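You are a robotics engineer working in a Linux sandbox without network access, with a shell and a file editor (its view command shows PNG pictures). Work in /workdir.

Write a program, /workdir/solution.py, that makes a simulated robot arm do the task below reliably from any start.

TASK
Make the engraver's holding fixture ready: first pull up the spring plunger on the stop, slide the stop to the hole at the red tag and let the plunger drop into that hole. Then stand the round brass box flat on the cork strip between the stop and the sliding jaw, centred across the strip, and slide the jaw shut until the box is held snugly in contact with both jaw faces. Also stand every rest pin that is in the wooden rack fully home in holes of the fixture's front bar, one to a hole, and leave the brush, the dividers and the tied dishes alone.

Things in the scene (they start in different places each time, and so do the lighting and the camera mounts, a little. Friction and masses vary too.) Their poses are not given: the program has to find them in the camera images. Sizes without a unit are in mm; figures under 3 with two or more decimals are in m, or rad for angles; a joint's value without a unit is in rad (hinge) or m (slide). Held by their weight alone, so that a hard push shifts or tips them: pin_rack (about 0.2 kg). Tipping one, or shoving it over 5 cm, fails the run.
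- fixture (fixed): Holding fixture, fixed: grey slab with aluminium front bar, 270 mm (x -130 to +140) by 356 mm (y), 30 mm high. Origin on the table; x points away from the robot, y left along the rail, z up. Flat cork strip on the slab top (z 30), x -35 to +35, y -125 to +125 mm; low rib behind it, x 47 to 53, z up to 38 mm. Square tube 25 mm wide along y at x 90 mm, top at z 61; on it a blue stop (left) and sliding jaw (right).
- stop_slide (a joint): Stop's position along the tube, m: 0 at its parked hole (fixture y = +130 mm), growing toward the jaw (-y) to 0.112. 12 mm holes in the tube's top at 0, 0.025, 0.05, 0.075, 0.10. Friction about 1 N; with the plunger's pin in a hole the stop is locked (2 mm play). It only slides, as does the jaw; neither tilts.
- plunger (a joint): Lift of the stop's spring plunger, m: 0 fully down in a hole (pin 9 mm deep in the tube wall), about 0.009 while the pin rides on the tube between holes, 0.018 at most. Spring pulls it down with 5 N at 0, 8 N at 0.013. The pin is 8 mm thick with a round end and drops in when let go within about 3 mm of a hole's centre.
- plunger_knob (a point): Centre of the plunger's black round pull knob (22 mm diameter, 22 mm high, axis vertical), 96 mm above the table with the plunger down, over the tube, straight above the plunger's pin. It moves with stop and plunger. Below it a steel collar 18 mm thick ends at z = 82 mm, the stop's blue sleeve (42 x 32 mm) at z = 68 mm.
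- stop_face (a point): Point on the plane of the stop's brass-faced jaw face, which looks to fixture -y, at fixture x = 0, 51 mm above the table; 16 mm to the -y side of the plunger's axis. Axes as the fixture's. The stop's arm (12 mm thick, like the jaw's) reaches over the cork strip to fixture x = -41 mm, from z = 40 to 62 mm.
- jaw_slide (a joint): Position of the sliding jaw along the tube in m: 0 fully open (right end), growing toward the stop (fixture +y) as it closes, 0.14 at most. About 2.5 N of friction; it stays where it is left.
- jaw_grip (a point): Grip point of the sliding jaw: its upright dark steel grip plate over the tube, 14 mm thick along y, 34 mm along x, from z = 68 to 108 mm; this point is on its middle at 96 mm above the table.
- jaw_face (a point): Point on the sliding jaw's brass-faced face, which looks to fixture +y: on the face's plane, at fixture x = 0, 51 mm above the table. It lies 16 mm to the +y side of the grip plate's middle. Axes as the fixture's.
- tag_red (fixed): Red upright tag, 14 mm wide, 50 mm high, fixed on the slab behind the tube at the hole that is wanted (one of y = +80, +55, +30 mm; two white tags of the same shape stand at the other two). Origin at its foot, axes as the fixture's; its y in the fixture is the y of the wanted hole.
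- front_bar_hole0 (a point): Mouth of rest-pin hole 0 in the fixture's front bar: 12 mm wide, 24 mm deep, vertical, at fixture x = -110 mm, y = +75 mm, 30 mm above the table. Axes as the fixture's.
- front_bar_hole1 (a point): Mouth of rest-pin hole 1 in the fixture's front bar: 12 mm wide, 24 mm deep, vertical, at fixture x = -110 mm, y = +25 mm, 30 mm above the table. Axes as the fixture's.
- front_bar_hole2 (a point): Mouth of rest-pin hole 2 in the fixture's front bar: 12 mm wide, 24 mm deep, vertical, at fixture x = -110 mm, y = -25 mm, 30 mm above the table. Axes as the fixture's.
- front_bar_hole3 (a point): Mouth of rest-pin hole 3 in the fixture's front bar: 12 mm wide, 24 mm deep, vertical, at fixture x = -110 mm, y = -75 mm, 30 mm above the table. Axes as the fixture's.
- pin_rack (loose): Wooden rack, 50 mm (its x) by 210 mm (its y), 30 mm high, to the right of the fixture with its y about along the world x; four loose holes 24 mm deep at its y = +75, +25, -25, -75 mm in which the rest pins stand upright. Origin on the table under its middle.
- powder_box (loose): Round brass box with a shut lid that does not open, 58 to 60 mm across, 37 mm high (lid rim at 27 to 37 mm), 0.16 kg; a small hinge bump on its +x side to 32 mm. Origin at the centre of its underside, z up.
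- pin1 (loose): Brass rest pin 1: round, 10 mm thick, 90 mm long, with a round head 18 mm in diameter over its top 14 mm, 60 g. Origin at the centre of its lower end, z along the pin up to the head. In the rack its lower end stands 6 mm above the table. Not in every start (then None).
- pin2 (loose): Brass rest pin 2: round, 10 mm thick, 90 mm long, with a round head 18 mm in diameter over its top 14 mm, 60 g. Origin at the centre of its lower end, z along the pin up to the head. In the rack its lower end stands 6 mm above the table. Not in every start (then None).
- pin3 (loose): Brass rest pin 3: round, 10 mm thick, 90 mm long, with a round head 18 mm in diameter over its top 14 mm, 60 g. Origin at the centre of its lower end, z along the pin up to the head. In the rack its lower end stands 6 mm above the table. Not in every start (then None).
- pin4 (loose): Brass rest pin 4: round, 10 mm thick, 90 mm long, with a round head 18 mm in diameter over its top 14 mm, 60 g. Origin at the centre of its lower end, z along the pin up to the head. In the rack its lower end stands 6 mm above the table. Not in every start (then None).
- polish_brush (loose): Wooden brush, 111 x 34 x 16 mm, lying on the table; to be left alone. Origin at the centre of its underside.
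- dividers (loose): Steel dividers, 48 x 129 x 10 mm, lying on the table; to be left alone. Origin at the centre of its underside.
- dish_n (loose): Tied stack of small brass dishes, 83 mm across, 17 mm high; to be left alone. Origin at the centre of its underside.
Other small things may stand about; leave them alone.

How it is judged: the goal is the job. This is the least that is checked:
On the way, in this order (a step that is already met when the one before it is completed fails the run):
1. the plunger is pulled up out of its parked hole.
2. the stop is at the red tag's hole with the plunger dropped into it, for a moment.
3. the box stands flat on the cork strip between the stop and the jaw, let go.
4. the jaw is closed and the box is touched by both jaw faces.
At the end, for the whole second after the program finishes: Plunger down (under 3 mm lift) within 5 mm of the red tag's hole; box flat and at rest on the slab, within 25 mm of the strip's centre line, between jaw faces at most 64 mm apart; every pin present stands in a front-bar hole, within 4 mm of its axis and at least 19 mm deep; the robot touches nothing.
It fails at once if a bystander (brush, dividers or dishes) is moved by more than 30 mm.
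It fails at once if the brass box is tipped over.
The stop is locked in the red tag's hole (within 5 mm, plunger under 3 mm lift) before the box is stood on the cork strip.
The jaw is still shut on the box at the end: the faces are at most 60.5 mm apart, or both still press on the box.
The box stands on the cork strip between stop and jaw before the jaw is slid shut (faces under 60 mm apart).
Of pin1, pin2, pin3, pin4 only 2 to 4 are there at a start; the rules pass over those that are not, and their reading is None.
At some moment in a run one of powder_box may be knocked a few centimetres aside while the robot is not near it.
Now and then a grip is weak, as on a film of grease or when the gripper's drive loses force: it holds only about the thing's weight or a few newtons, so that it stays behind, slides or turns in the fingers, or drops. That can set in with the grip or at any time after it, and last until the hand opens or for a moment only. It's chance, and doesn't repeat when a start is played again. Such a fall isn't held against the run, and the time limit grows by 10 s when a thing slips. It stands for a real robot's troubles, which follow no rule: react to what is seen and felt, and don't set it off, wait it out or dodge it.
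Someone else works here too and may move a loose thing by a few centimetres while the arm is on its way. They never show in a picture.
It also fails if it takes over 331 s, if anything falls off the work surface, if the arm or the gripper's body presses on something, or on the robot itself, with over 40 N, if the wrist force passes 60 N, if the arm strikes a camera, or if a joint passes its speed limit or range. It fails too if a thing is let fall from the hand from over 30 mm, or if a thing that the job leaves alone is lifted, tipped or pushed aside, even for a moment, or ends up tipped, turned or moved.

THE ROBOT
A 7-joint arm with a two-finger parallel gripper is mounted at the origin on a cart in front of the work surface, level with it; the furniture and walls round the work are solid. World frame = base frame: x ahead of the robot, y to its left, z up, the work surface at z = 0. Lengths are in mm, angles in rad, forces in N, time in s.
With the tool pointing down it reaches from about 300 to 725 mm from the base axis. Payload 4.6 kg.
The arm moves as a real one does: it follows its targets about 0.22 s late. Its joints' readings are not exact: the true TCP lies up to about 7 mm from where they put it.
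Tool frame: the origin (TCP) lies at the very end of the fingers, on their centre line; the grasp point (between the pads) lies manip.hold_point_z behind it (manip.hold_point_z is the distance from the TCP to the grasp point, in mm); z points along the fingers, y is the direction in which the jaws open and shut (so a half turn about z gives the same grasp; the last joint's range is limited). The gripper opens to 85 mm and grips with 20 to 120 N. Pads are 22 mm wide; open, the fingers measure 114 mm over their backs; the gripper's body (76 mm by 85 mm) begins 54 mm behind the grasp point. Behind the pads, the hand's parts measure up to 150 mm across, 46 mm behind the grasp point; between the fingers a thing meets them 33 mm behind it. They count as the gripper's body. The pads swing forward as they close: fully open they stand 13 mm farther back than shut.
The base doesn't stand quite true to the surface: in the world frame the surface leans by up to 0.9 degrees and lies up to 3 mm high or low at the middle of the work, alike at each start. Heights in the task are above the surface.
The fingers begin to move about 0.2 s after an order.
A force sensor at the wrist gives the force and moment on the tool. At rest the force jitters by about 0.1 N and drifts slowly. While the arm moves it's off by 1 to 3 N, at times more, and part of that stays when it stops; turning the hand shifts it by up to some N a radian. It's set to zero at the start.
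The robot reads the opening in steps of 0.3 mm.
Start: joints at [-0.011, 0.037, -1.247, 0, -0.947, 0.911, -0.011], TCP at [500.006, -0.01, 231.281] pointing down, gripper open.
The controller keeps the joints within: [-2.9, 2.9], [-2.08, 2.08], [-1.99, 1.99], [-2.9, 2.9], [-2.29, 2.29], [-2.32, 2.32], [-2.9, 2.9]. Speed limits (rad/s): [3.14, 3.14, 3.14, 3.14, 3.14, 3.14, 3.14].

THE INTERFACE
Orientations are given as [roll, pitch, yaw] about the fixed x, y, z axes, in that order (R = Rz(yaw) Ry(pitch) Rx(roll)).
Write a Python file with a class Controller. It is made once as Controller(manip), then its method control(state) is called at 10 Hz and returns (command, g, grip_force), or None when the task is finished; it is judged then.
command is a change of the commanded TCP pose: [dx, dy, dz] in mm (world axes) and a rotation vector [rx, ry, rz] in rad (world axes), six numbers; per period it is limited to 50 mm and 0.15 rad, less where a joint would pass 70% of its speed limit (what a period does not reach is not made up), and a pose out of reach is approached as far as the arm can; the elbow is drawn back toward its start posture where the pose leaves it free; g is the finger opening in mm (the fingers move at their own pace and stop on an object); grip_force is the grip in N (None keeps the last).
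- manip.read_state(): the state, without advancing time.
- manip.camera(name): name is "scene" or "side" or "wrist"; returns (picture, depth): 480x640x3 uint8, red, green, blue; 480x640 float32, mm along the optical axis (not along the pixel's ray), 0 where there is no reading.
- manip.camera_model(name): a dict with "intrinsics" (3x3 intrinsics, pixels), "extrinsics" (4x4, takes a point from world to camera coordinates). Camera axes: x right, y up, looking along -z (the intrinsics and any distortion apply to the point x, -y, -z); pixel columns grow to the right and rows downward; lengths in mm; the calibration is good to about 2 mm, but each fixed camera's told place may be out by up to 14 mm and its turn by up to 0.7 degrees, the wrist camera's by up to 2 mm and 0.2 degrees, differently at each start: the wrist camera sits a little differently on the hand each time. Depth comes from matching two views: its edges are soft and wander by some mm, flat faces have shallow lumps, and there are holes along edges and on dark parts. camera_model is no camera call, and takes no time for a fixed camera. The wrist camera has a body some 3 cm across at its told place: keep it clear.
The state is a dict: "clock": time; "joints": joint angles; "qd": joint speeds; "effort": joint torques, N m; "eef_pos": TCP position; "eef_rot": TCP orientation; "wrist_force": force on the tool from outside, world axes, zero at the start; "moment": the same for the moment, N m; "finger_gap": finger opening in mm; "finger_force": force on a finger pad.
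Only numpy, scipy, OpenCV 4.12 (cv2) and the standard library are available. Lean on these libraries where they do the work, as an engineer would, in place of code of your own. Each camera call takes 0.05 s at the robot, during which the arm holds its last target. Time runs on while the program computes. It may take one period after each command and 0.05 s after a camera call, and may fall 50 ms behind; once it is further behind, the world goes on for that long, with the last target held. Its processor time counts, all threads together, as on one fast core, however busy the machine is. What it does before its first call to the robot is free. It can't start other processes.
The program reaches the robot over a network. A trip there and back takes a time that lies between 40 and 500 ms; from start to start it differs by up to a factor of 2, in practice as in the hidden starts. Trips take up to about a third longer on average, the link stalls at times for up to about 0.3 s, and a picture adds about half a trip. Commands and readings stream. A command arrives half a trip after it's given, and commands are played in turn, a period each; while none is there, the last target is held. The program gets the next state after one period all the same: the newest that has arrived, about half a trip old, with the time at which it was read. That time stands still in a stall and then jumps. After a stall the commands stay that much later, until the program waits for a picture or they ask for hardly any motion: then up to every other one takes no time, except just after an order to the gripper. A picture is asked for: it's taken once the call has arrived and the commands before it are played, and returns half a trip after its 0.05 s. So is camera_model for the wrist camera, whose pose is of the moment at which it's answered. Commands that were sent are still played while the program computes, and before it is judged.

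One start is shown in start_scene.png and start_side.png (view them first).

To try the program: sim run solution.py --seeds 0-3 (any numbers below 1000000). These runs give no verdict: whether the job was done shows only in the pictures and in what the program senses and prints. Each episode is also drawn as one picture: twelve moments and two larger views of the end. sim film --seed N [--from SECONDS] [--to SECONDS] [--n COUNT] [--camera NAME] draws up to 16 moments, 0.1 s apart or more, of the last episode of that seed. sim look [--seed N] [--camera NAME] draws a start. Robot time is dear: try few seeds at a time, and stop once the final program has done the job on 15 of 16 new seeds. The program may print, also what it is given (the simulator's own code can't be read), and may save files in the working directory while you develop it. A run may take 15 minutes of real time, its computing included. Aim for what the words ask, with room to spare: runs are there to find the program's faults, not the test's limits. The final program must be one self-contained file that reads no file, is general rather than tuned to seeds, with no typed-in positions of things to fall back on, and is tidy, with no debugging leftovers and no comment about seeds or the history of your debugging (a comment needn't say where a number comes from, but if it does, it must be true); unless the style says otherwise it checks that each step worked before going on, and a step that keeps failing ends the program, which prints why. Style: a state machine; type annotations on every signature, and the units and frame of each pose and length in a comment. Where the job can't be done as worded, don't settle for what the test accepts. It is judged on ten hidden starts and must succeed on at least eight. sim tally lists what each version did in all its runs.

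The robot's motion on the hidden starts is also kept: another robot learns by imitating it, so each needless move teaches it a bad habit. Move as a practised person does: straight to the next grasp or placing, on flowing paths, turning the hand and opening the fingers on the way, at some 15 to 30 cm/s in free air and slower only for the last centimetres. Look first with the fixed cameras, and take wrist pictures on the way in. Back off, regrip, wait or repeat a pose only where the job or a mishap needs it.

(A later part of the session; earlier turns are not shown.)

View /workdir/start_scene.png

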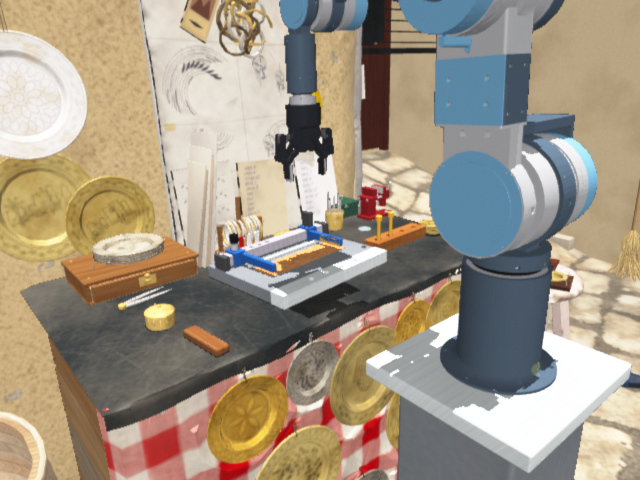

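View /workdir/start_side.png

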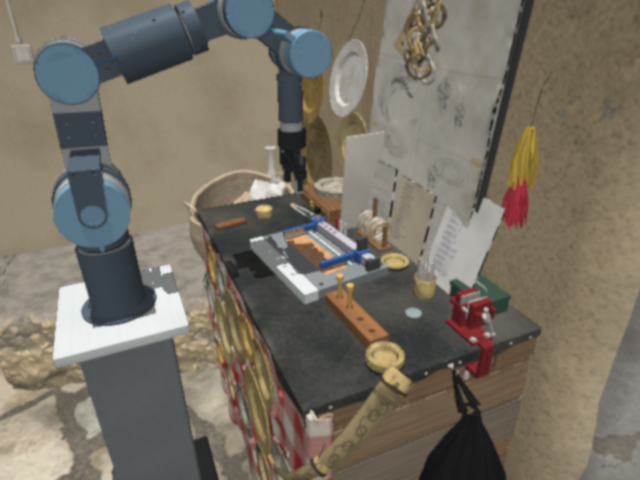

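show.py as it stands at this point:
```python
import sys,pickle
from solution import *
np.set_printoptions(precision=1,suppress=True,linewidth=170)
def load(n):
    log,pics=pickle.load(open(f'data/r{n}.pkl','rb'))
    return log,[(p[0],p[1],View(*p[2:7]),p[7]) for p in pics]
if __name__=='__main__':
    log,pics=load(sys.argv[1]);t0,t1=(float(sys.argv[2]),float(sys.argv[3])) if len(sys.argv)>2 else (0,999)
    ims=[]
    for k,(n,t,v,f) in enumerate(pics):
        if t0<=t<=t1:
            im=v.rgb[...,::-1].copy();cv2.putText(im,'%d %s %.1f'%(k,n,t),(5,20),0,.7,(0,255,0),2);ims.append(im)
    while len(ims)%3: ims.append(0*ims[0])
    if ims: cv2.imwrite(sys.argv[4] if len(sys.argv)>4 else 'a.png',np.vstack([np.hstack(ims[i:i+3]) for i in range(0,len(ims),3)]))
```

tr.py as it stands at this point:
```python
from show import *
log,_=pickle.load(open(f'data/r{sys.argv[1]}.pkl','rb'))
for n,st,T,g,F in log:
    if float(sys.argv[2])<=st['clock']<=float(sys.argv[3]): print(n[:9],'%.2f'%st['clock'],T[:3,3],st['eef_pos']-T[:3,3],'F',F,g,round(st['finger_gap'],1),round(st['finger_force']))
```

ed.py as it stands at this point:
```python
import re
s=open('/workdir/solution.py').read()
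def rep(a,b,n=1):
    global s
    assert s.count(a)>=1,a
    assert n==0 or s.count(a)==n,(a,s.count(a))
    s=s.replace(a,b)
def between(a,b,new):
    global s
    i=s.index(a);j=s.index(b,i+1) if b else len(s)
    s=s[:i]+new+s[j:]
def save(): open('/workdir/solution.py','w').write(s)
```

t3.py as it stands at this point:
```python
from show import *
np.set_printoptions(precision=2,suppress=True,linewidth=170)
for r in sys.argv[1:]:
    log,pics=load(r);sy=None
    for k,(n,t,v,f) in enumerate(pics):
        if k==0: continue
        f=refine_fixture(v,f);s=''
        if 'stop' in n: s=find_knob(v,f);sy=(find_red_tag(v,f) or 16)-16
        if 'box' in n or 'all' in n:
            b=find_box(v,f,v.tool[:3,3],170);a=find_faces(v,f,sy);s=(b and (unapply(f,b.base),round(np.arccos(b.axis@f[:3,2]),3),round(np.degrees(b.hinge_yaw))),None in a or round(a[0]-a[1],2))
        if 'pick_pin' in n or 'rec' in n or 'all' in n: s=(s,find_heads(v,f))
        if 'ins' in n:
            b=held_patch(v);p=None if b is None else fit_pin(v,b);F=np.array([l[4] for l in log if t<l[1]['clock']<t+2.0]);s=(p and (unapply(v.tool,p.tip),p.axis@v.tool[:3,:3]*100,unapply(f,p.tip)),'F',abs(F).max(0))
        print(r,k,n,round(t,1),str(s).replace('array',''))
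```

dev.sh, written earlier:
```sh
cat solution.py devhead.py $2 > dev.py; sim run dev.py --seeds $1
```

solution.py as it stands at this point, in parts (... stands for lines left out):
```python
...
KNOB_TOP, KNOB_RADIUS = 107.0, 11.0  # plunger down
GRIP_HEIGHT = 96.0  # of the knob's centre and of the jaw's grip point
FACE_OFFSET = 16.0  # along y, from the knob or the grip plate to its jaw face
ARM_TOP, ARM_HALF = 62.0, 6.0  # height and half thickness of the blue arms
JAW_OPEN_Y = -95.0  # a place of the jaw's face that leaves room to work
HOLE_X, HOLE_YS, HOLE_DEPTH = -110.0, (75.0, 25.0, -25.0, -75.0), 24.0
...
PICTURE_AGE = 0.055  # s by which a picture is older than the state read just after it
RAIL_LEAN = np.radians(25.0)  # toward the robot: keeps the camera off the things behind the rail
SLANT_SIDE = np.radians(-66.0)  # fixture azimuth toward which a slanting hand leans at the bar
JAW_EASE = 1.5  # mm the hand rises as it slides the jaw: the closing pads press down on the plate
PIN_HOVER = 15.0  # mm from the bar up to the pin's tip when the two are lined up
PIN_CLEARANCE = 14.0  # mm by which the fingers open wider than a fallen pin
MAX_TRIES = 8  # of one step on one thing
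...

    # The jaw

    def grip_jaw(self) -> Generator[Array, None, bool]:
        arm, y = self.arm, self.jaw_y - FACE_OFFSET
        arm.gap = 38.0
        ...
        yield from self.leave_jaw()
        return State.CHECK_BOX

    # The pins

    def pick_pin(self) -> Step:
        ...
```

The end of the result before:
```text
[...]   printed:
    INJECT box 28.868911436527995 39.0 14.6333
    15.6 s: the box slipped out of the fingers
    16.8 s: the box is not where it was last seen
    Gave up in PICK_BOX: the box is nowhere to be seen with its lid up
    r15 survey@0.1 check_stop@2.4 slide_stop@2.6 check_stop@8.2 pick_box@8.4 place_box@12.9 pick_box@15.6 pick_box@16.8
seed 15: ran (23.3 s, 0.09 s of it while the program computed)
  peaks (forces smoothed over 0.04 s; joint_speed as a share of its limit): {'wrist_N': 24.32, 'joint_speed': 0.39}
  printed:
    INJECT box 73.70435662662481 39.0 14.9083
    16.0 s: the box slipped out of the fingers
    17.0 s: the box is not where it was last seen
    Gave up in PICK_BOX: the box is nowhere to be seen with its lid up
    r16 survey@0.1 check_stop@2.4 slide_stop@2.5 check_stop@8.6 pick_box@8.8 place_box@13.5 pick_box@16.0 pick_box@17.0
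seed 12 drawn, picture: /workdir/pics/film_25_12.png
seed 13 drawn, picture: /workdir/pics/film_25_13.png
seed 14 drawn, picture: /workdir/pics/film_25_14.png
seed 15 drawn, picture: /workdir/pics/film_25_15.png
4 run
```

```bash
cd /workdir; python3 - <<'E'
from show import *
ims=[]
for r in (14,15,16,17):
    log,pics=load(r)
    for k,(n,t,v,f) in list(enumerate(pics))[5:8]:
            im=v.rgb[...,::-1].copy();cv2.putText(im,'r%d %d %s %.1f'%(r,k,n,t),(5,20),0,.7,(0,255,0),2);ims.append(im)
cv2.imwrite('a.png',np.vstack([np.hstack(ims[i:i+3]) for i in range(0,len(ims),3)]))
log,_=pickle.load(open('data/r17.pkl','rb'));l=max(log,key=lambda l:np.linalg.norm(l[1]['wrist_force']));print(l[0],l[1]['clock'])
E
python3 tr.py 17 18.6 23.5 | cut -c1-120;python3 tr.py 17 25.5 30.5 | cut -c1-120
```

View /workdir/a.png

```text
close_jaw 29.875
pick_box 18.62 [555.7 125.1  62.4] [-1.2 -2.1 30. ] F [-0.6 -0.5  0.4] 85.0 84.9 0
pick_box 18.71 [555.9 125.1  54.4] [-0.5 -1.4 34.2] F [0.4 0.1 0.6] 85.0 84.9 0
pick_box 18.81 [556.  125.   46.5] [-0.4 -0.7 34.7] F [-0.2  0.   0.2] 85.0 84.9 0
pick_box 18.91 [556.  125.   42.8] [-0.3 -0.2 30.2] F [-0.5 -0.1 -0.1] 85.0 84.9 0
pick_box 19.00 [556.  125.   42.8] [-0.2 -0.1 22.8] F [-0.3  0.1  0.2] 43.4 84.9 0
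pick_box 19.12 [556.  125.   42.8] [-0.   0.  13.9] F [0. 0. 0.] 43.4 84.9 0
pick_box 19.22 [556.  125.   42.8] [0.  0.  7.3] F [0. 0. 0.] 43.4 84.9 0
pick_box 19.31 [556.  125.   42.8] [0.  0.  3.5] F [0. 0. 0.] 43.4 84.9 0
pick_box 19.42 [556.  125.   42.8] [0.1 0.1 1.6] F [ 0.2 -0.2  0.1] 43.4 75.0 0
pick_box 19.52 [556.  125.   42.8] [0.2 0.1 0.9] F [-0.1 -0.3  0.1] 43.4 61.1 0
place_box 19.62 [556. 125.  46.] [ 0.6  0.1 -2.2] F [-4.2  0.  22.6] 43.4 55.3 27
place_box 19.72 [555.9 125.1  55.6] [  0.7  -0.  -11.9] F [-4.  -0.1 22.7] 43.4 55.3 27
place_box 19.80 [555.6 125.2  71.1] [  0.9  -0.1 -27.4] F [-4.  -0.  22.4] 43.4 55.3 27
place_box 19.91 [555.1 122.1  86.2] [  1.5   3.  -42.3] F [-1.8 -0.6  9.1] 43.4 55.3 30
place_box 20.01 [554.1 110.2  95.5] [  2.2  14.8 -49.3] F [ 0.3  0.1 -2.1] 43.4 55.0 32
place_box 20.12 [552.9  94.5  95.9] [  2.8  30.3 -40.4] F [-0.9 -0.3 -1.1] 43.4 55.0 32
place_box 20.21 [551.5  74.6  94. ] [  4.4  50.  -26.7] F [ 0.6 -0.2 -0.5] 43.4 55.0 32
place_box 20.30 [550.3  58.7  92.5] [  5.5  62.7 -13.3] F [-0.3  0.4 -0. ] 43.4 55.0 32
place_box 20.41 [549.6  49.1  91.6] [ 5.6 62.7 -2.4] F [-0.4  0.  -0.8] 43.4 55.0 32
place_box 20.51 [549.4  45.9  91.3] [ 5.5 53.4  2.7] F [1.1 1.1 0. ] 43.4 55.0 32
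place_box 20.61 [549.4  45.9  91.3] [ 3.9 37.7  3.5] F [ 0.5 -0.7 -1. ] 43.4 55.0 32
place_box 20.72 [549.4  45.9  91.3] [ 2.7 21.5  2.9] F [ 0.3 -1.5 -0.4] 43.4 55.0 32
place_box 20.82 [549.4  45.9  91.3] [ 1.7 10.6  2.2] F [ 0.3 -1.1 -1.1] 43.4 55.0 32
place_box 20.91 [549.4  45.9  91.3] [1.2 4.8 1.6] F [ 0.2 -0.1 -1. ] 43.4 55.0 32
place_box 21.01 [549.5  45.9  87.8] [0.7 2.1 4.5] F [0. 0. 0.] 43.4 55.0 32
place_box 21.34 [549.6  46.1  78.2] [ 0.   0.  13.4] F [-0.2  0.1  0.2] 43.4 55.0 32
place_box 21.45 [549.7  46.2  70.3] [-0.1 -0.2 21.3] F [0.1 0.4 0.4] 43.4 55.0 32
place_box 21.56 [549.9  46.5  62.6] [-0.4 -0.5 28. ] F [-0.2 -0.1  0.1] 43.4 55.0 32
place_box 21.64 [550.   46.7  54.9] [-0.6 -0.8 32.9] F [-0.3 -0.5  1.2] 43.4 55.0 32
place_box 21.76 [550.1  47.2  49.4] [-0.4 -1.2 31. ] F [-0.5 -0.4 -0. ] 43.4 55.0 32
place_box 21.86 [550.1  48.1  47.7] [-0.3 -2.  25.4] F [ 0.4 -0.3  0.4] 43.4 55.0 32
place_box 21.94 [550.2  49.3  46.2] [-0.3 -3.1 20.6] F [ 0.5 -0.1  1.1] 43.4 55.0 32
place_box 22.06 [550.2  50.3  44.9] [-0.1 -4.1 13.6] F [ 0.4  0.3 -0.1] 43.4 55.0 32
place_box 22.15 [550.2  50.3  44.9] [-0.1 -3.7  8.5] F [-0.  -0.   0.1] 78.0 55.0 32
place_box 22.26 [550.2  50.3  44.9] [ 0.  -2.7  4.9] F [ 0.1 -0.2  0. ] 78.0 55.0 32
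place_box 22.35 [550.2  50.3  44.9] [ 0.1 -1.7  2.9] F [-0.1 -0.2  0.5] 78.0 55.0 32
place_box 22.45 [550.2  50.3  44.9] [ 0.2 -0.8  1.5] F [-0.1 -0.1  0.3] 78.0 55.0 32
place_box 22.56 [550.2  50.4  48.2] [ 0.3 -0.3 -2.6] F [ 0.1 -0.4  1.3] 78.0 64.3 0
place_box 22.66 [550.   50.4  58.3] [  0.5  -0.2 -12.8] F [ 0.2 -0.2  1.3] 78.0 77.4 0
place_box 22.76 [549.8  50.5  75. ] [  0.7  -0.2 -29.7] F [ 0.1 -0.2  1. ] 78.0 78.0 0
place_box 22.86 [549.4  50.7  96.7] [  1.1  -0.4 -51.4] F [ 0.3 -0.2  0.9] 78.0 78.0 0
place_box 22.96 [549.2  50.8 113.5] [  1.1  -0.5 -64.9] F [0.1 0.3 0.5] 78.0 78.0 0
place_box 23.06 [549.   50.9 123.5] [  1.   -0.5 -65.8] F [-0.1 -0.4  0.8] 78.0 78.0 0
place_box 23.15 [549.   50.9 126.9] [  1.2  -0.4 -55.9] F [-0.4  0.2  0.9] 78.0 78.0 0
place_box 23.26 [549.   50.9 126.9] [  1.4  -0.2 -36.8] F [0.1 0.7 1.6] 78.0 78.0 0
close_jaw 23.34 [550.6  47.8 127.1] [ -0.3   3.  -23.6] F [0. 0. 0.] 38.0 78.0 0
close_jaw 25.59 [ 641.9 -119.   101.3] [-3.8  7.7 34. ] F [-0.4  0.1  0.6] 38.0 37.9 0
close_jaw 25.69 [ 642.  -119.    94.6] [-1.5  3.2 33.1] F [-1.1  1.1 -0. ] 38.0 37.9 0
close_jaw 25.78 [ 642.  -119.    91.1] [-0.8  1.5 28.5] F [-1.2  0.7 -0.6] 38.0 37.9 0
close_jaw 25.89 [ 642.  -119.    91.1] [-0.3  0.7 20.2] F [-1.8  1.1 -0.8] 0.0 37.9 0
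close_jaw 25.98 [ 642.  -119.    91.1] [-0.1  0.4 13.7] F [0. 0. 0.] 0.0 37.9 0
close_jaw 26.08 [ 642.  -119.    91.1] [0.1 0.2 7.5] F [0. 0. 0.] 0.0 37.9 0
close_jaw 26.18 [ 642.  -119.    91.1] [0.1 0.1 3.4] F [0. 0. 0.] 0.0 37.9 0
close_jaw 26.29 [ 642.  -119.    91.1] [0.2 0.  1.5] F [ 0.1 -0.1 -0. ] 0.0 28.3 0
close_jaw 26.39 [ 642.1 -115.3   91.1] [ 0.3 -3.8  1. ] F [-7.5  6.1 15.1] 0.0 13.6 18
close_jaw 26.49 [ 642.3 -106.8   91.2] [  0.1 -12.4   1. ] F [-11.5   1.3  14.5] 0.0 13.6 25
close_jaw 26.58 [642.4 -97.9  91.3] [ -0.  -21.3   0.9] F [-14.8   2.2  18.1] 0.0 13.6 25
close_jaw 26.69 [642.6 -89.1  91.3] [ -0.2 -29.7   0.8] F [-15.7  -2.8  19.6] 0.0 13.6 26
close_jaw 26.79 [642.8 -80.2  91.4] [ -0.3 -35.3   0.8] F [-13.6  -3.4  17.4] 0.0 13.6 26
close_jaw 26.88 [643.  -71.4  91.5] [ -0.3 -39.3   0.7] F [-15.   -3.   17.1] 0.0 13.6 26
close_jaw 26.99 [643.1 -62.5  91.5] [ -0.2 -39.6   0.6] F [-12.9  -2.8  14.8] 0.0 13.6 25
close_jaw 27.09 [643.3 -53.7  91.6] [ -0.1 -40.2   0.5] F [-10.7  -2.7  12.8] 0.0 13.6 25
close_jaw 27.17 [643.5 -44.8  91.6] [ -0.1 -42.6   0.5] F [-9.7 -2.6 11.4] 0.0 13.6 24
close_jaw 27.29 [643.7 -36.   91.7] [  0.  -40.5   0.4] F [-6.5 -3.   8. ] 0.0 13.6 24
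close_jaw 27.39 [643.8 -27.1  91.8] [  0.1 -40.5   0.3] F [-3.8 -2.8  5.2] 0.0 13.6 23
close_jaw 27.49 [644.  -18.3  91.8] [  0.2 -40.4   0.2] F [-1.4 -3.   2.6] 0.0 13.6 23
close_jaw 27.59 [644.2  -9.4  91.9] [  0.3 -40.2   0.1] F [ 3.9 -3.1 -2.6] 0.0 13.6 22
close_jaw 27.67 [644.3  -1.8  92. ] [  0.3 -41.    0.1] F [ 7.8 -3.3 -5.7] 0.0 13.6 21
close_jaw 27.78 [644.4   0.4  92. ] [  0.6 -32.7   0. ] F [11.3 -3.5 -9.1] 0.0 13.6 20
close_jaw 27.89 [644.4   1.3  92. ] [  0.8 -23.9   0. ] F [ 14.6  -4.1 -12.1] 0.0 13.6 20
close_jaw 27.95 [644.4   2.2  92. ] [  0.9 -19.7   0. ] F [ 17.4  -3.9 -14. ] 0.0 13.6 20
close_jaw 28.07 [644.4   3.   92. ] [  1.1 -11.2   0. ] F [ 25.2  -3.4 -22.6] 0.0 13.6 20
close_jaw 28.19 [644.5   3.9  91.9] [ 1.3 -6.8  0. ] F [ 28.2  -3.7 -26.5] 0.0 13.6 20
close_jaw 28.29 [644.5   4.8  91.9] [ 1.3 -5.2  0.1] F [ 26.4  -3.9 -24.9] 0.0 13.6 20
close_jaw 28.39 [644.5   5.7  91.9] [ 1.3 -4.6  0.1] F [ 28.2  -3.8 -27.4] 0.0 13.6 20
close_jaw 28.48 [644.5   6.6  91.9] [ 1.3 -4.4  0.1] F [ 27.4  -3.9 -26.9] 0.0 13.6 20
close_jaw 28.58 [644.5   7.5  91.9] [ 1.4 -4.4  0.1] F [ 26.7  -5.1 -26.3] 0.0 13.6 20
close_jaw 28.67 [644.5   8.4  91.9] [ 1.4 -4.6  0.1] F [ 25.7  -4.9 -25.9] 0.0 13.6 20
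close_jaw 28.78 [644.6   9.2  91.9] [ 1.4 -4.4  0.1] F [ 26.7  -5.  -26. ] 0.0 13.6 20
close_jaw 28.88 [644.6  10.1  91.9] [ 1.4 -4.5  0.1] F [ 26.3  -4.8 -26.2] 0.0 13.6 20
close_jaw 28.98 [644.6  11.   91.9] [ 1.4 -4.5  0.1] F [ 26.5  -6.9 -25.8] 0.0 13.6 20
close_jaw 29.08 [644.6  11.9  91.9] [ 1.4 -4.9  0.1] F [ 26.   -9.6 -25.4] 0.0 13.6 20
close_jaw 29.08 [644.6  12.8  91.9] [ 1.4 -5.8  0.1] F [ 26.   -9.6 -25.4] 0.0 13.6 20
close_jaw 29.08 [644.7  13.7  91.9] [ 1.3 -6.7  0.1] F [ 26.   -9.6 -25.4] 0.0 13.6 20
close_jaw 29.39 [644.7  13.7  91.9] [ 1.3 -5.7  0.1] F [ 24.9 -19.1 -23.4] 36.0 13.6 21
close_jaw 29.48 [644.7  13.7  91.9] [ 1.4 -5.6  0.1] F [ 24.9 -20.2 -23.2] 36.0 13.6 21
close_jaw 29.59 [644.7  13.7  91.9] [ 1.4 -5.4  0.1] F [ 25.1 -22.3 -22.8] 36.0 13.6 21
close_jaw 29.69 [644.7  13.7  91.9] [ 1.4 -5.2  0.1] F [ 24.6 -25.5 -21.9] 36.0 13.6 21
close_jaw 29.79 [644.7  13.7  91.9] [ 1.4 -5.   0.1] F [ 24.4 -29.5 -21. ] 36.0 13.6 22
close_jaw 29.88 [644.7  13.7  91.9] [ 1.4 -4.9  0.1] F [ 24.2 -30.8 -20.7] 36.0 13.6 22
close_jaw 29.99 [644.6  13.7  95.5] [ 0.4 -2.4 -4. ] F [-0.1 -0.3 -0.4] 36.0 24.3 0
close_jaw 30.07 [644.4  13.8 106.4] [  0.4  -0.7 -15. ] F [-0.1 -0.1 -0.2] 36.0 35.0 0
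close_jaw 30.19 [644.1  13.9 122.5] [  0.5  -0.2 -31.2] F [-0.1 -0.2 -0.2] 36.0 36.0 0
close_jaw 30.28 [638.5  15.1 136.2] [  6.1  -1.3 -44.7] F [-0.1 -0.5 -0.5] 36.0 36.0 0
close_jaw 30.38 [625.   17.9 141.9] [ 19.7  -4.1 -50.1] F [-0.3 -0.4 -0.3] 36.0 36.0 0
close_jaw 30.49 [607.5  21.4 142.5] [ 37.2  -7.6 -49.5] F [-0.3 -0.3 -0.4] 36.0 36.0 0
```

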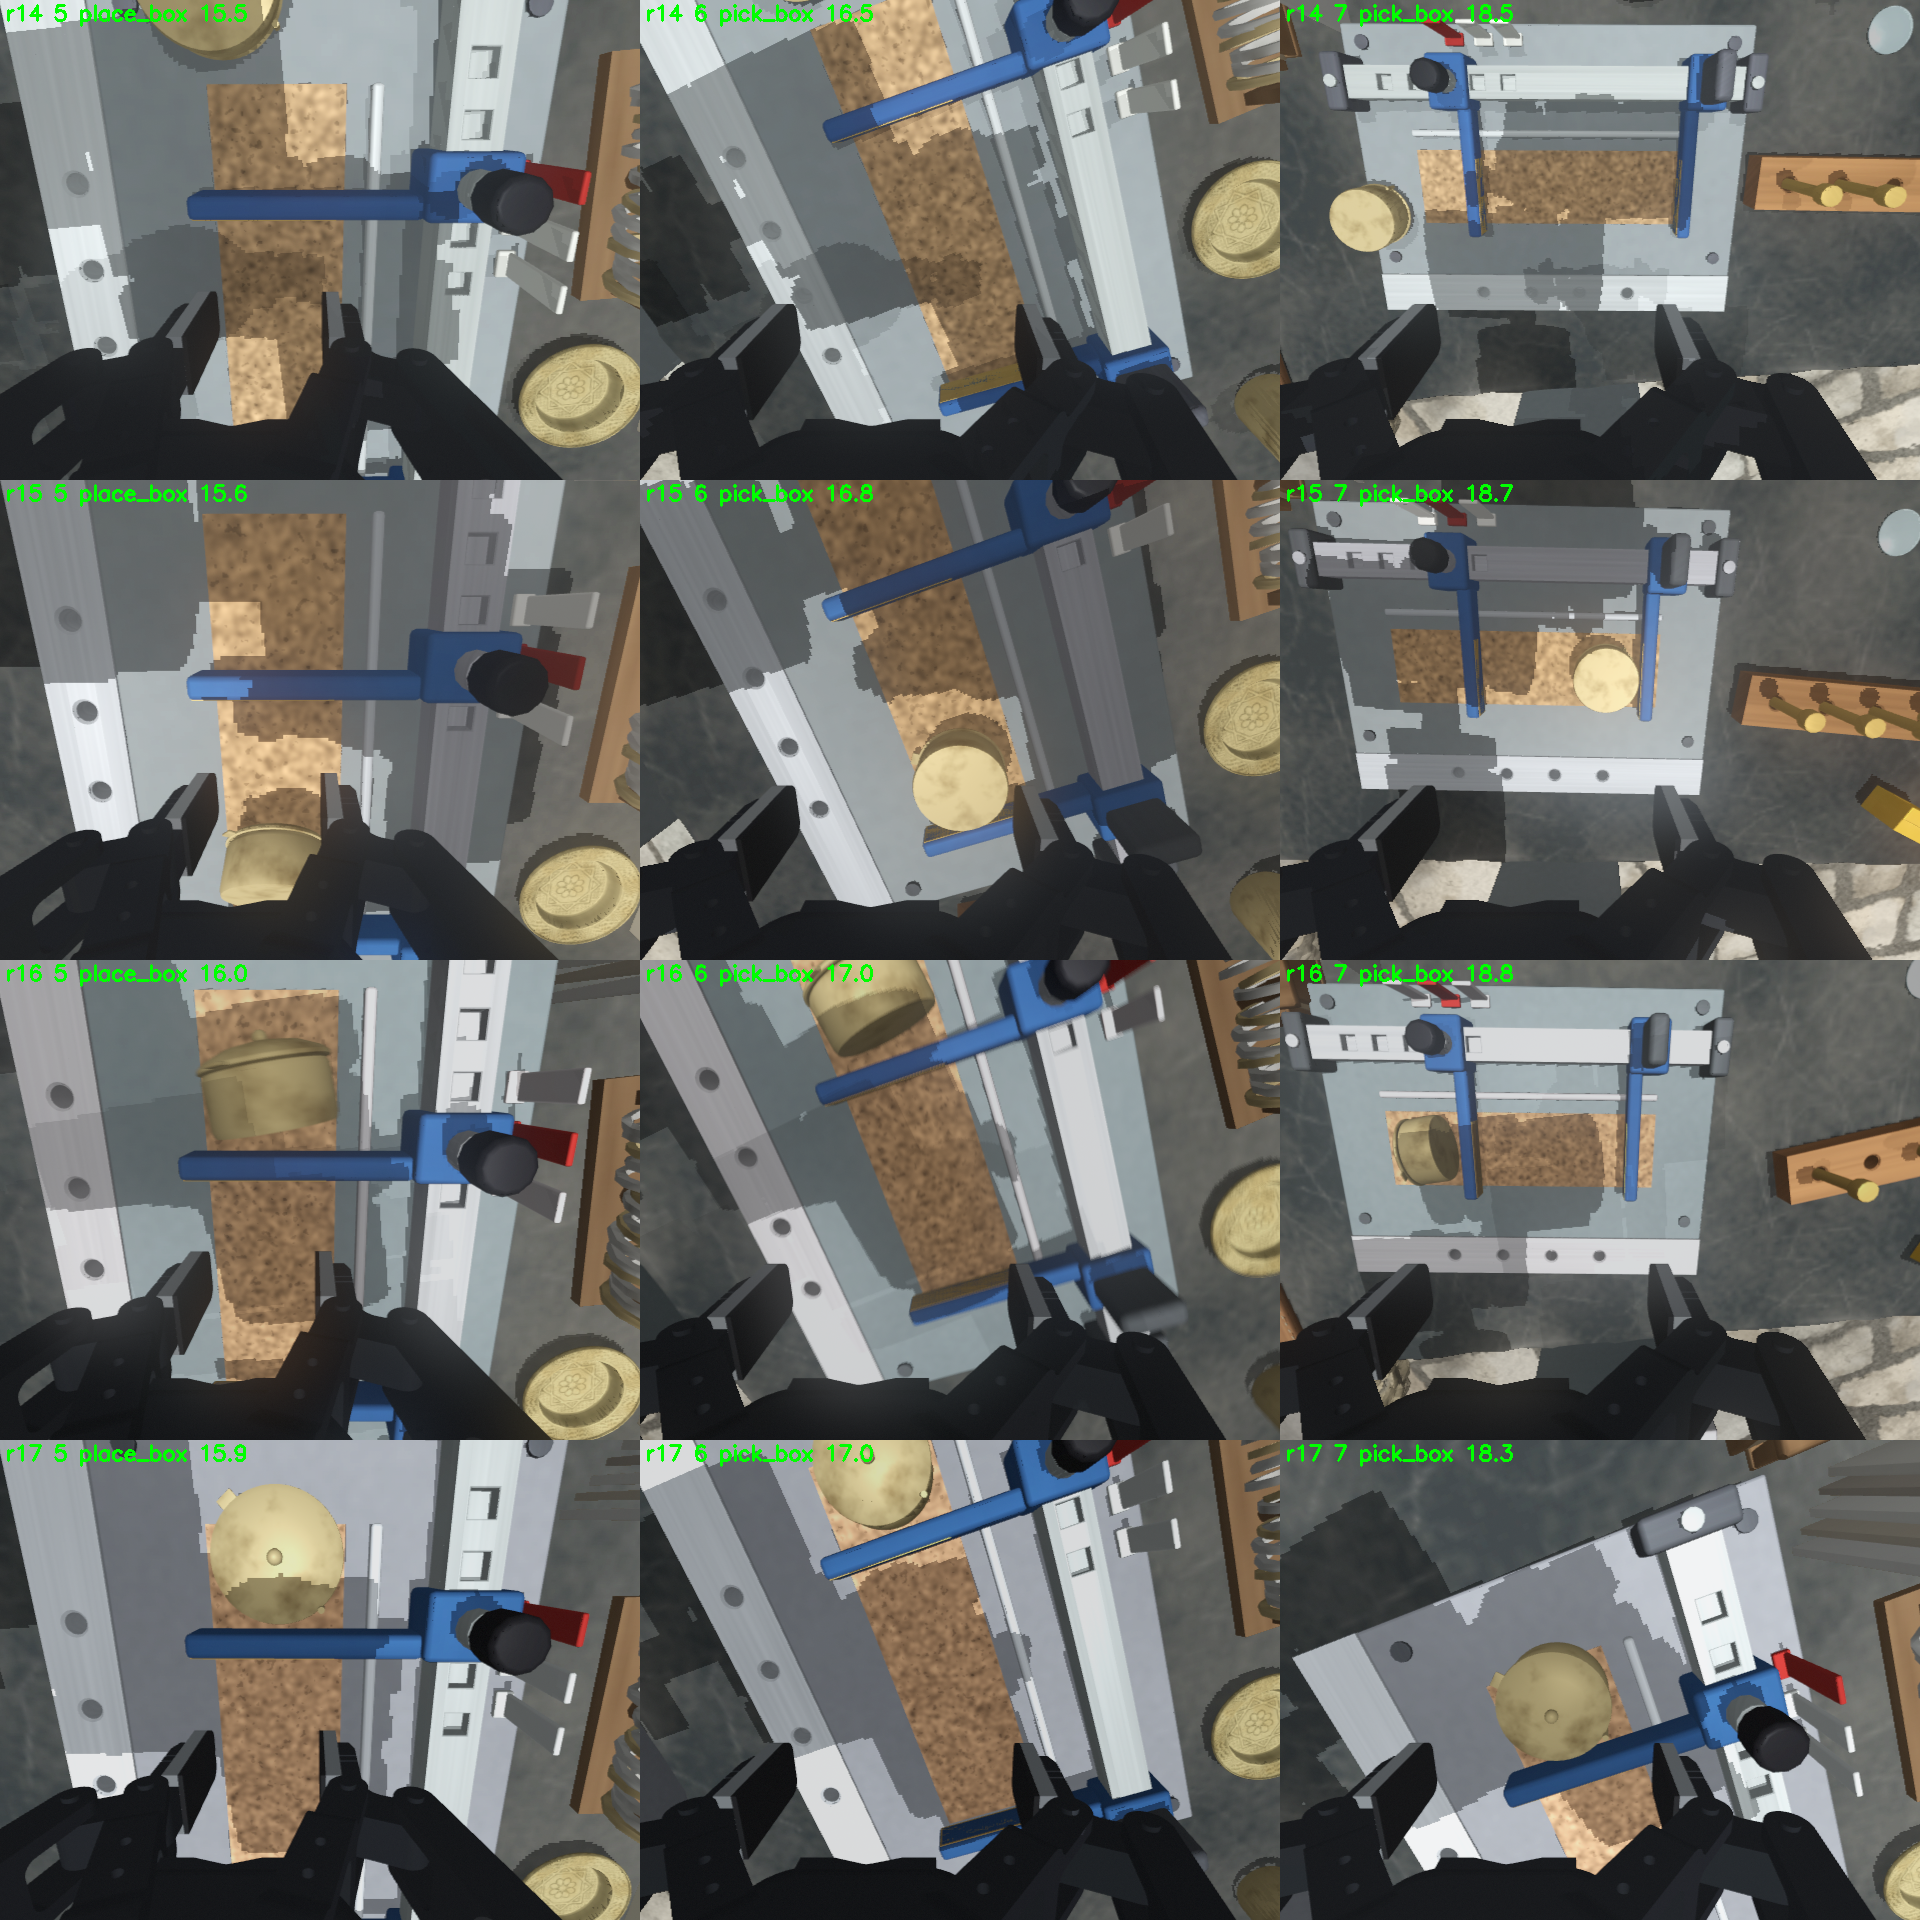

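```bash
cd /workdir; cat > e4.py <<'E'
from ed import *
between("JAW_EASE = 1.5","PIN_HOVER = ","JAW_PLAY = 11.0  # mm from each pad to the jaw's grip plate as the fingers straddle it\n")
rep("ARM_TOP, ARM_HALF","PLATE_THICKNESS = 14.0  # of the jaw's grip plate, along y\nARM_TOP, ARM_HALF")
between("    def grip_jaw","    # The pins",'''    def pushing_jaw(self, face_y: float, way: float) -> Array:
        """TCP position (world, mm) that has the jaw's face at face_y (fixture frame, mm).

        way: +1 when a pad pushes the plate toward the stop, -1 away from it, 0 clear of it.
        """
        return self.rail_point(face_y - FACE_OFFSET + way * JAW_PLAY)

    def straddle_jaw(self) -> Generator[Array, None, bool]:
        """Bring the fingers down on both sides of the grip plate; a grip would strain the rail."""
        arm, y = self.arm, self.jaw_y - FACE_OFFSET
        arm.gap, arm.grip_force = PLATE_THICKNESS + 2 * JAW_PLAY, 60.0
        legs = [(self.rail_point(y, 50), FREE_SPEED), (self.rail_point(y, 22), NEAR_SPEED),
                (self.rail_point(y), 70.0)]
        if (yield from arm.move(legs, self.hand(lean=RAIL_LEAN), bend=20.0, turning=(0.0, 0.75),
                                guard=self.lands(12))):
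            arm.bias = arm.state["wrist_force"]
            return True
        self.mishap("the fingers met something on the way to the jaw")
        return False

    def leave_jaw(self, way: float) -> Iterator[Array]:
        """Ease off the plate, pushed along `way` * y, and rise to where the camera sees the box."""
        off = self.arm.position + self.rail[:3, :3] @ vec(0, -way * JAW_PLAY, 2)
        legs = [(off, NEAR_SPEED), (self.raised(off, 135), FREE_SPEED),
                (self.at(-15, self.stop_y - 45, 140), FREE_SPEED)]
        yield from self.arm.move(legs, self.hand(), bend=22.0, turning=(0.35, 1.0))
        yield from self.arm.settle(25.0)

    def close_jaw(self) -> Step:
        """Slide the jaw up to the box, then creep on until the box is felt against the stop."""
        arm, along = self.arm, self.rail[:3, 1]
        if (yield from self.straddle_jaw()):
            touch = unapply(self.fixture, self.box)[1] - BOX_RADIUS
            shut = self.stop_y - 2 * BOX_RADIUS
            legs = [(self.pushing_jaw(touch - 1, 1), 100.0), (self.pushing_jaw(shut + 13, 1), 10.0)]
            if (yield from arm.move(legs, bend=0.0, until=lambda: arm.force @ along < -9)):
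                yield from arm.settle(1.0)
            if arm.force @ along > -9:
                self.mishap("the jaw met no resistance")
            elif (arm.position - arm.state["eef_pos"]) @ along > 15:
                self.mishap("the jaw met something early")
                yield from arm.halt()
            else:
                self.shut_gap = 60.0
            self.jaw_y = unapply(self.rail, arm.state["eef_pos"])[1] + FACE_OFFSET - JAW_PLAY
        yield from self.leave_jaw(1)
        return State.CHECK_BOX

    def open_jaw(self) -> Step:
        """Make room to place the box again."""
        arm = self.arm
        if (yield from self.straddle_jaw()):
            yield from arm.move([(self.pushing_jaw(JAW_OPEN_Y, -1), 100.0)],
                                guard=lambda: arm.force @ self.rail[:3, 1] > 12)
            self.jaw_y, self.shut_gap = JAW_OPEN_Y, 0.0
        yield from self.leave_jaw(-1)
        return State.CHECK_BOX

''')
rep("the plate toward the stop, -1 away from it, 0 clear of it.","the plate toward the stop, -1 when it pushes it away.")
save()
E
python3 e4.py; sh dev.sh 16-19; for r in 18 19; do python3 - <<E
from show import *
log,_=pickle.load(open('data/r$r.pkl','rb'))
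for n,st,T,g,F in [l for l in log if l[0]=='close_jaw'][-42:-8]: print('%.2f'%st['clock'],T[:3,3],st['eef_pos']-T[:3,3],'F',F,round(st['finger_gap'],1),round(st['finger_force']))
E
done; python3 t3.py 18 19 20 21 | grep -E "check|insert"
```

```text
seed 16: ran (61.96 s, 0.28 s of it while the program computed)
  peaks (forces smoothed over 0.04 s; joint_speed as a share of its limit): {'wrist_N': 21.06, 'joint_speed': 0.33}; upsets: ['powder_box was moved 20 mm at 3.3 s']
  printed:
    Done: stop locked, box clamped, 4 pins home.
    r20 survey@0.1 check_stop@2.3 slide_stop@2.5 check_stop@7.7 pick_box@7.9 place_box@12.5 check_box@17.2 close_jaw@17.4 check_box@23.4 pick_pin@23.6 carry_pin@27.1 insert_pin@29.1 pick_pin@31.6 carry_pin@36.0 insert_pin@38.1 pick_pin@40.9 carry_pin@45.3 insert_pin@47.4 pick_pin@50.1 carry_pin@54.4 insert_pin@56.5 pick_pin@59.1 check_all@59.1
seed 17: ran (51.75 s, 0.16 s of it while the program computed)
  peaks (forces smoothed over 0.04 s; joint_speed as a share of its limit): {'wrist_N': 22.2, 'joint_speed': 0.38}; upsets: ['powder_box knocked at 31.1 s']
  printed:
    15.1 s: the box slipped out of the fingers
    Done: stop locked, box clamped, 2 pins home.
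    r19 survey@0.1 check_stop@2.5 slide_stop@2.7 check_stop@9.3 pick_box@9.6 place_box@14.5 pick_box@15.1 place_box@19.2 check_box@24.2 close_jaw@24.5 check_box@29.8 pick_pin@30.1 carry_pin@33.6 insert_pin@36.1 pick_pin@38.8 carry_pin@43.5 insert_pin@46.0 pick_pin@48.8 check_all@48.8
seed 18: ran (61.4 s, 0.22 s of it while the program computed)
  peaks (forces smoothed over 0.04 s; joint_speed as a share of its limit): {'wrist_N': 20.72, 'joint_speed': 0.35}; upsets: ['powder_box was moved 35 mm at 10.5 s', 'powder_box knocked at 25.1 s']
  printed:
    Done: stop locked, box clamped, 4 pins home.
    r21 survey@0.0 check_stop@2.3 slide_stop@2.7 check_stop@9.0 pick_box@9.2 place_box@13.6 check_box@18.5 close_jaw@18.7 check_box@23.9 pick_pin@24.1 carry_pin@27.1 insert_pin@29.2 pick_pin@31.7 carry_pin@36.0 insert_pin@38.1 pick_pin@40.6 carry_pin@44.9 insert_pin@47.0 pick_pin@49.5 carry_pin@53.7 insert_pin@55.8 pick_pin@58.4 check_all@58.4
seed 19: ran (45.93 s, 0.42 s of it while the program computed)
  peaks (forces smoothed over 0.04 s; joint_speed as a share of its limit): {'wrist_N': 20.61, 'joint_speed': 0.34}; upsets: ['powder_box knocked at 8.7 s']
  printed:
    Done: stop locked, box clamped, 2 pins home.
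    r18 survey@0.1 check_stop@2.7 slide_stop@3.0 check_stop@7.9 pick_box@8.1 place_box@12.9 check_box@18.1 close_jaw@18.3 check_box@24.2 pick_pin@24.5 carry_pin@28.4 insert_pin@30.8 pick_pin@33.6 carry_pin@38.2 insert_pin@40.6 pick_pin@43.2 check_all@43.2
seed 16 drawn, picture: /workdir/pics/film_29_16.png
seed 17 drawn, picture: /workdir/pics/film_29_17.png
seed 18 drawn, picture: /workdir/pics/film_29_18.png
seed 19 drawn, picture: /workdir/pics/film_29_19.png
4 run
19.99 [641.  -87.2 126. ] [-23.4  38.7  12.2] F [ 1.3 -0.3  0.2] 36.0 0
20.09 [641.2 -87.3 115.7] [-16.7  27.5  23.7] F [ 0.5 -0.1 -1.5] 36.0 0
20.19 [641.3 -87.3 108.8] [-10.3  16.7  30.7] F [2.3 0.3 0.1] 36.0 0
20.31 [641.4 -87.4 102. ] [-4.6  7.4 33.2] F [0.8 0.2 0.5] 36.0 0
20.41 [641.5 -87.4  95.3] [-1.5  3.  33.5] F [1.5 0.4 1.2] 36.0 0
20.52 [641.5 -87.4  91.8] [-0.7  1.2 27.6] F [ 1.8  1.  -0.3] 36.0 0
20.61 [641.6 -83.8  91.8] [-0.4 -3.  20.5] F [0. 0. 0.] 36.0 0
20.72 [641.9 -74.5  91.7] [ -0.4 -12.6  12.8] F [ 0.6 -1.   0.1] 36.0 0
20.80 [642.2 -64.7  91.7] [ -0.6 -22.5   7.7] F [ 0.6 -0.7  0.2] 36.0 0
20.90 [642.4 -54.9  91.6] [ -0.9 -31.9   3.6] F [ 0.9 -1.2  0.6] 36.0 0
21.01 [642.7 -45.1  91.6] [ -0.9 -37.6   1.6] F [ 0.8 -1.3  0.2] 36.0 0
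21.10 [643.  -35.3  91.5] [ -1.  -41.6   0.7] F [-0.5 -4.   3.2] 36.0 2
21.19 [643.3 -25.5  91.5] [ -1.  -44.1   0.6] F [-0.7 -3.7  2.8] 36.0 1
21.32 [643.6 -15.7  91.4] [ -0.8 -41.9   0.6] F [-0.5 -4.5  2.7] 36.0 1
21.41 [643.8  -5.9  91.4] [ -0.7 -42.8   0.6] F [-1.  -4.1  2.5] 36.0 1
21.51 [644.1   3.9  91.3] [ -0.7 -42.8   0.6] F [ 0.6 -3.8  2.2] 36.0 1
21.62 [644.4  13.7  91.3] [ -0.6 -42.    0.6] F [ 3.6 -3.9  0.8] 36.0 1
21.69 [644.7  22.8  91.2] [ -0.7 -43.7   0.6] F [ 3.5 -3.7  1.3] 36.0 1
21.81 [644.7  26.2  91.2] [ -0.6 -35.7   0.6] F [ 2.6 -4.  -1.4] 36.0 1
21.92 [644.8  27.1  91.2] [ -0.3 -26.1   0.6] F [ 2.6 -4.3  3.5] 36.0 1
22.01 [644.8  28.1  91.2] [ -0.3 -18.3   0.2] F [ 3.3 -4.   2.9] 36.0 1
22.11 [644.8  29.1  91.2] [ -0.2 -11.4   0.1] F [ 3.3 -3.1  0.7] 36.0 1
22.21 [644.9  30.1  91.2] [-0.2 -7.3  0. ] F [ 3.6 -3.6  0.5] 36.0 1
22.31 [644.9  31.1  91.2] [-0.1 -5.5  0. ] F [ 3.  -3.   0.4] 36.0 1
22.41 [644.9  32.   91.2] [-0.1 -5.   0. ] F [ 3.6 -5.1 -0.4] 36.0 2
22.50 [644.9  33.   91.2] [-0.1 -4.8  0. ] F [ 3.8 -4.6 -1. ] 36.0 2
22.61 [645.   34.   91.1] [-0.1 -4.9  0.1] F [ 4.1 -8.6 -1.2] 36.0 4
22.71 [644.9  30.8  91.7] [ 0.  -1.2 -0.6] F [  4.1 -11.7  -1. ] 36.0 5
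22.82 [644.6  24.2  94.6] [ 0.3  6.  -3.4] F [  4.3 -15.2  -0.9] 36.0 7
22.92 [644.5  23.1 102.5] [  0.5   7.5 -11.3] F [  4.2 -18.3  -0.9] 36.0 9
23.01 [644.2  23.1 115.9] [  0.7   7.4 -24.8] F [  5.5 -13.6  -3.1] 36.0 7
23.04 [642.2  23.6 130.2] [  2.7   6.7 -39. ] F [ 5.9 -8.6 -3.6] 36.0 4
23.22 [632.6  25.8 139.9] [ 12.2   1.5 -44.6] F [ 1.2 -0.6  0.2] 36.0 0
23.29 [618.6  29.  142. ] [ 26.2  -3.4 -43. ] F [ 1.2 -0.9  0.2] 36.0 0
25.62 [618.5 -89.2 137.1] [-19.8  25.7  -2.9] F [0.  0.6 0.7] 36.0 0
25.73 [624.  -96.5 138. ] [-20.9  27.3  -3.1] F [0.6 0.7 0.8] 36.0 0
25.82 [ 630.2 -104.6  139.1] [-22.6  29.5  -3.4] F [-0.   1.6 -0.7] 36.0 0
25.93 [ 636.5 -113.   140.1] [-24.3  31.9  -3.6] F [ 0.5  0.1 -0.4] 36.0 0
26.02 [ 642.9 -121.3  136.7] [-25.8  33.8   0.6] F [1.7 1.6 0.6] 36.0 0
26.12 [ 644.6 -123.5  126.5] [-22.2  29.   11.6] F [ 1.5  0.9 -1.4] 36.0 0
26.23 [ 644.8 -123.6  116. ] [-16.5  21.5  23.1] F [ 2.4  1.5 -0.6] 36.0 0
26.32 [ 644.9 -123.7  108.7] [-11.   14.2  30.6] F [1.2 2.3 0. ] 36.0 0
26.43 [ 644.9 -123.7  101.9] [-5.   6.8 34.7] F [1.3 1.4 0.4] 36.0 0
26.52 [ 645.  -123.8   95. ] [-2.3  3.2 34.8] F [1.4 2.1 0.9] 36.0 0
26.62 [ 645.1 -123.8   91.5] [-1.1  1.3 28.7] F [2.2 2.1 0.6] 36.0 0
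26.73 [ 645.5 -120.3   91.4] [-0.9 -2.9 20.8] F [0. 0. 0.] 36.0 0
26.82 [ 646.5 -111.3   91.4] [ -1.6 -12.2  14.2] F [-0.3  0.2 -0.1] 36.0 0
26.91 [ 647.6 -101.7   91.3] [ -2.6 -22.    8.4] F [-0.6 -0.  -0.7] 36.0 0
27.02 [648.8 -92.1  91.2] [ -3.6 -31.    3.5] F [ 0.  -0.8 -0.5] 36.0 0
27.12 [649.9 -82.5  91.2] [ -4.1 -36.8   1.8] F [-0.  -0.7 -0.7] 36.0 0
27.23 [651.  -72.9  91.1] [ -4.4 -40.1   0.7] F [-1.  -3.8  1. ] 36.0 1
27.32 [652.1 -63.5  91. ] [ -4.6 -42.2   0.6] F [-1.8 -3.6  1.4] 36.0 1
27.43 [652.6 -58.9  91. ] [ -3.9 -36.8   0.6] F [-1.3 -3.7  2.1] 36.0 1
27.52 [652.7 -57.8  91. ] [ -2.8 -28.2   0.5] F [-0.4 -3.1  2.9] 36.0 1
27.62 [652.8 -56.9  91. ] [ -1.8 -19.7   0.5] F [ 0.7 -3.5  1.6] 36.0 1
27.72 [652.9 -55.9  91. ] [ -1.  -13.    0.5] F [ 1.3 -3.  -0.9] 36.0 1
27.82 [653. -55.  91.] [-0.4 -7.8  0.6] F [ 1.8 -3.  -1. ] 36.0 1
27.93 [653.2 -54.   91. ] [-0.2 -5.6  0.6] F [ 2.  -3.  -2.1] 36.0 1
28.02 [653.3 -53.   90.9] [-0.1 -5.   0.6] F [ 1.8 -4.4 -1.4] 36.0 2
28.10 [653.4 -52.1  90.9] [-0.1 -5.   0.6] F [ 1.4 -4.7  0.1] 36.0 2
28.21 [653.5 -51.1  90.9] [-0.1 -5.   0.6] F [ 0.9 -7.8  1. ] 36.0 4
28.32 [653.1 -54.3  91.5] [ 0.4 -1.3 -0. ] F [  0.8 -11.8   0.6] 36.0 5
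28.43 [652.3 -60.9  94.4] [ 1.2  5.8 -2.9] F [  0.5 -15.6   0.5] 36.0 7
28.51 [652.  -62.  102.4] [  1.6   7.2 -10.9] F [  0.5 -18.4   0.5] 36.0 9
28.62 [651.8 -61.9 116. ] [  1.8   7.2 -24.5] F [  2.5 -15.9  -1.8] 36.0 8
28.73 [650.1 -61.3 130.4] [  3.1   5.5 -38.8] F [ 1.1 -2.1 -0.8] 36.0 1
28.82 [641.  -58.4 140.6] [ 11.2   0.8 -46.6] F [-0.2 -0.7 -0.8] 36.0 0
28.90 [627.5 -54.  142.9] [ 24.6  -5.2 -43.7] F [ 0.1 -0.3 -0.9] 36.0 0
18 1 check_stop 3.0 [ 89.91 130.   106.97]
18 2 check_stop 8.1 [ 89.95  80.1  106.82]
18 6 check_box 18.3 ((([ 0.41, 34.65, 29.95]), np.float64(0.006), 40), True)
18 7 check_box 24.5 ((([ 1.24, 38.07, 29.96]), np.float64(0.004), 122), 57.16)
18 9 insert_pin 31.6 ((([-2.11,  0.73, 65.39]), ([  0.62,  -0.78, -99.99]), ([-111.49,   73.05,   43.2 ])), 'F', ([0.33, 0.65, 0.81]))
18 11 insert_pin 41.3 ((([-2.54,  0.1 , 65.25]), ([  1.28,  -0.18, -99.99]), ([-112.02,   24.39,   44.6 ])), 'F', ([0.56, 0.3 , 0.78]))
18 12 check_all 44.5 (((([ 0.29, 38.09, 29.92]), np.float64(0.008), 125), 57.25), [([-108.79,   73.58,   95.72]), ([-108.01,   24.85,   95.78])])
19 1 check_stop 2.7 [ 90.11 129.71 107.13]
19 2 check_stop 9.6 [ 90.08  30.06 107.05]
19 8 check_box 24.5 ((([  0.62, -14.9 ,  29.97]), np.float64(0.013), 52), 113.68)
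19 9 check_box 30.1 ((([  0.49, -12.6 ,  30.  ]), np.float64(0.01), 56), 57.09)
19 11 insert_pin 36.9 ((([-1.78,  0.26, 68.5 ]), ([   0.65,   -0.14, -100.  ]), ([-113.78,   73.25,   40.22])), 'F', ([0.41, 0.5 , 0.95]))
19 13 insert_pin 46.7 ((([-2.02, -0.01, 65.3 ]), ([  1.01,   0.25, -99.99]), ([-111.52,   25.03,   44.54])), 'F', ([0.39, 0.38, 0.62]))
19 14 check_all 50.3 (((([  0.16, -12.59,  29.92]), np.float64(0.003), 58), 57.46), [([-108.55,   74.31,   95.84]), ([-108.58,   24.82,   95.96])])
20 1 check_stop 2.5 [ 89.38 130.9  106.99]
20 2 check_stop 7.9 [ 89.95  79.88 106.93]
20 6 check_box 17.4 ((([ 0.12, 34.22, 29.99]), np.float64(0.016), 38), True)
20 7 check_box 23.6 ((([ 0.36, 38.29, 30.02]), np.float64(0.006), 58), 56.77)
20 9 insert_pin 29.8 ((([-2.09, -0.01, 65.34]), ([   0.65,   -0.21, -100.  ]), ([-111.25,   72.97,   43.44])), 'F', ([0.67, 0.56, 0.89]))
20 11 insert_pin 38.9 ((([-2.11, -0.05, 65.36]), ([   0.57,   -0.26, -100.  ]), ([-111.67,   25.03,   44.32])), 'F', ([0.52, 0.45, 0.67]))
20 13 insert_pin 48.2 ((([-2.07,  0.03, 64.71]), ([   0.91,   -0.16, -100.  ]), ([-111.65,  -25.67,   45.12])), 'F', ([0.41, 0.64, 0.74]))
20 15 insert_pin 57.1 ((([-2.29,  0.01, 65.24]), ([  1.09,  -0.32, -99.99]), ([-111.42,  -75.06,   44.78])), 'F', ([0.63, 0.38, 0.59]))
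20 16 check_all 60.5 (((([-0.01, 37.51, 29.92]), np.float64(0.009), 58), 57.13), [([-109.11,   73.7 ,   95.88]), ([-108.62,   23.88,   95.87]), ([-108.87,  -24.78,   95.82]), ([-108.03,  -74.25,   95.72])])
21 1 check_stop 2.7 [ 90.26 130.14 107.25]
21 2 check_stop 9.2 [ 90.33  30.59 107.06]
21 6 check_box 18.7 ((([  0.37, -14.41,  30.  ]), np.float64(0.01), 38), 123.42)
21 7 check_box 24.1 ((([  0.92, -12.64,  30.06]), np.float64(0.016), 128), 57.05)
21 9 insert_pin 29.8 ((([-1.96,  0.08, 65.46]), ([   0.56,   -0.15, -100.  ]), ([-113.1 ,   72.75,   43.46])), 'F', ([0.65, 0.55, 0.99]))
21 11 insert_pin 38.7 ((([-1.9 ,  0.25, 65.19]), ([   0.74,   -0.42, -100.  ]), ([-111.4 ,   24.31,   44.83])), 'F', ([0.65, 0.52, 0.56]))
21 13 insert_pin 47.6 ((([-2.46,  0.21, 64.57]), ([  1.1 ,  -0.39, -99.99]), ([-112.18,  -25.78,   45.35])), 'F', ([0.41, 0.6 , 0.54]))
21 15 insert_pin 56.5 ((([-2.04, -0.03, 65.25]), ([   0.78,   -0.08, -100.  ]), ([-111.35,  -75.13,   44.72])), 'F', ([0.8 , 0.52, 0.62]))
21 16 check_all 60.0 (((([  0.02, -12.41,  29.94]), np.float64(0.005), 122), 57.06), [([-109.25,   74.26,   95.94]), ([-108.73,   24.02,   95.92]), ([-108.62,  -24.82,   95.99]), ([-108.62,  -74.65,   95.98])])
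```

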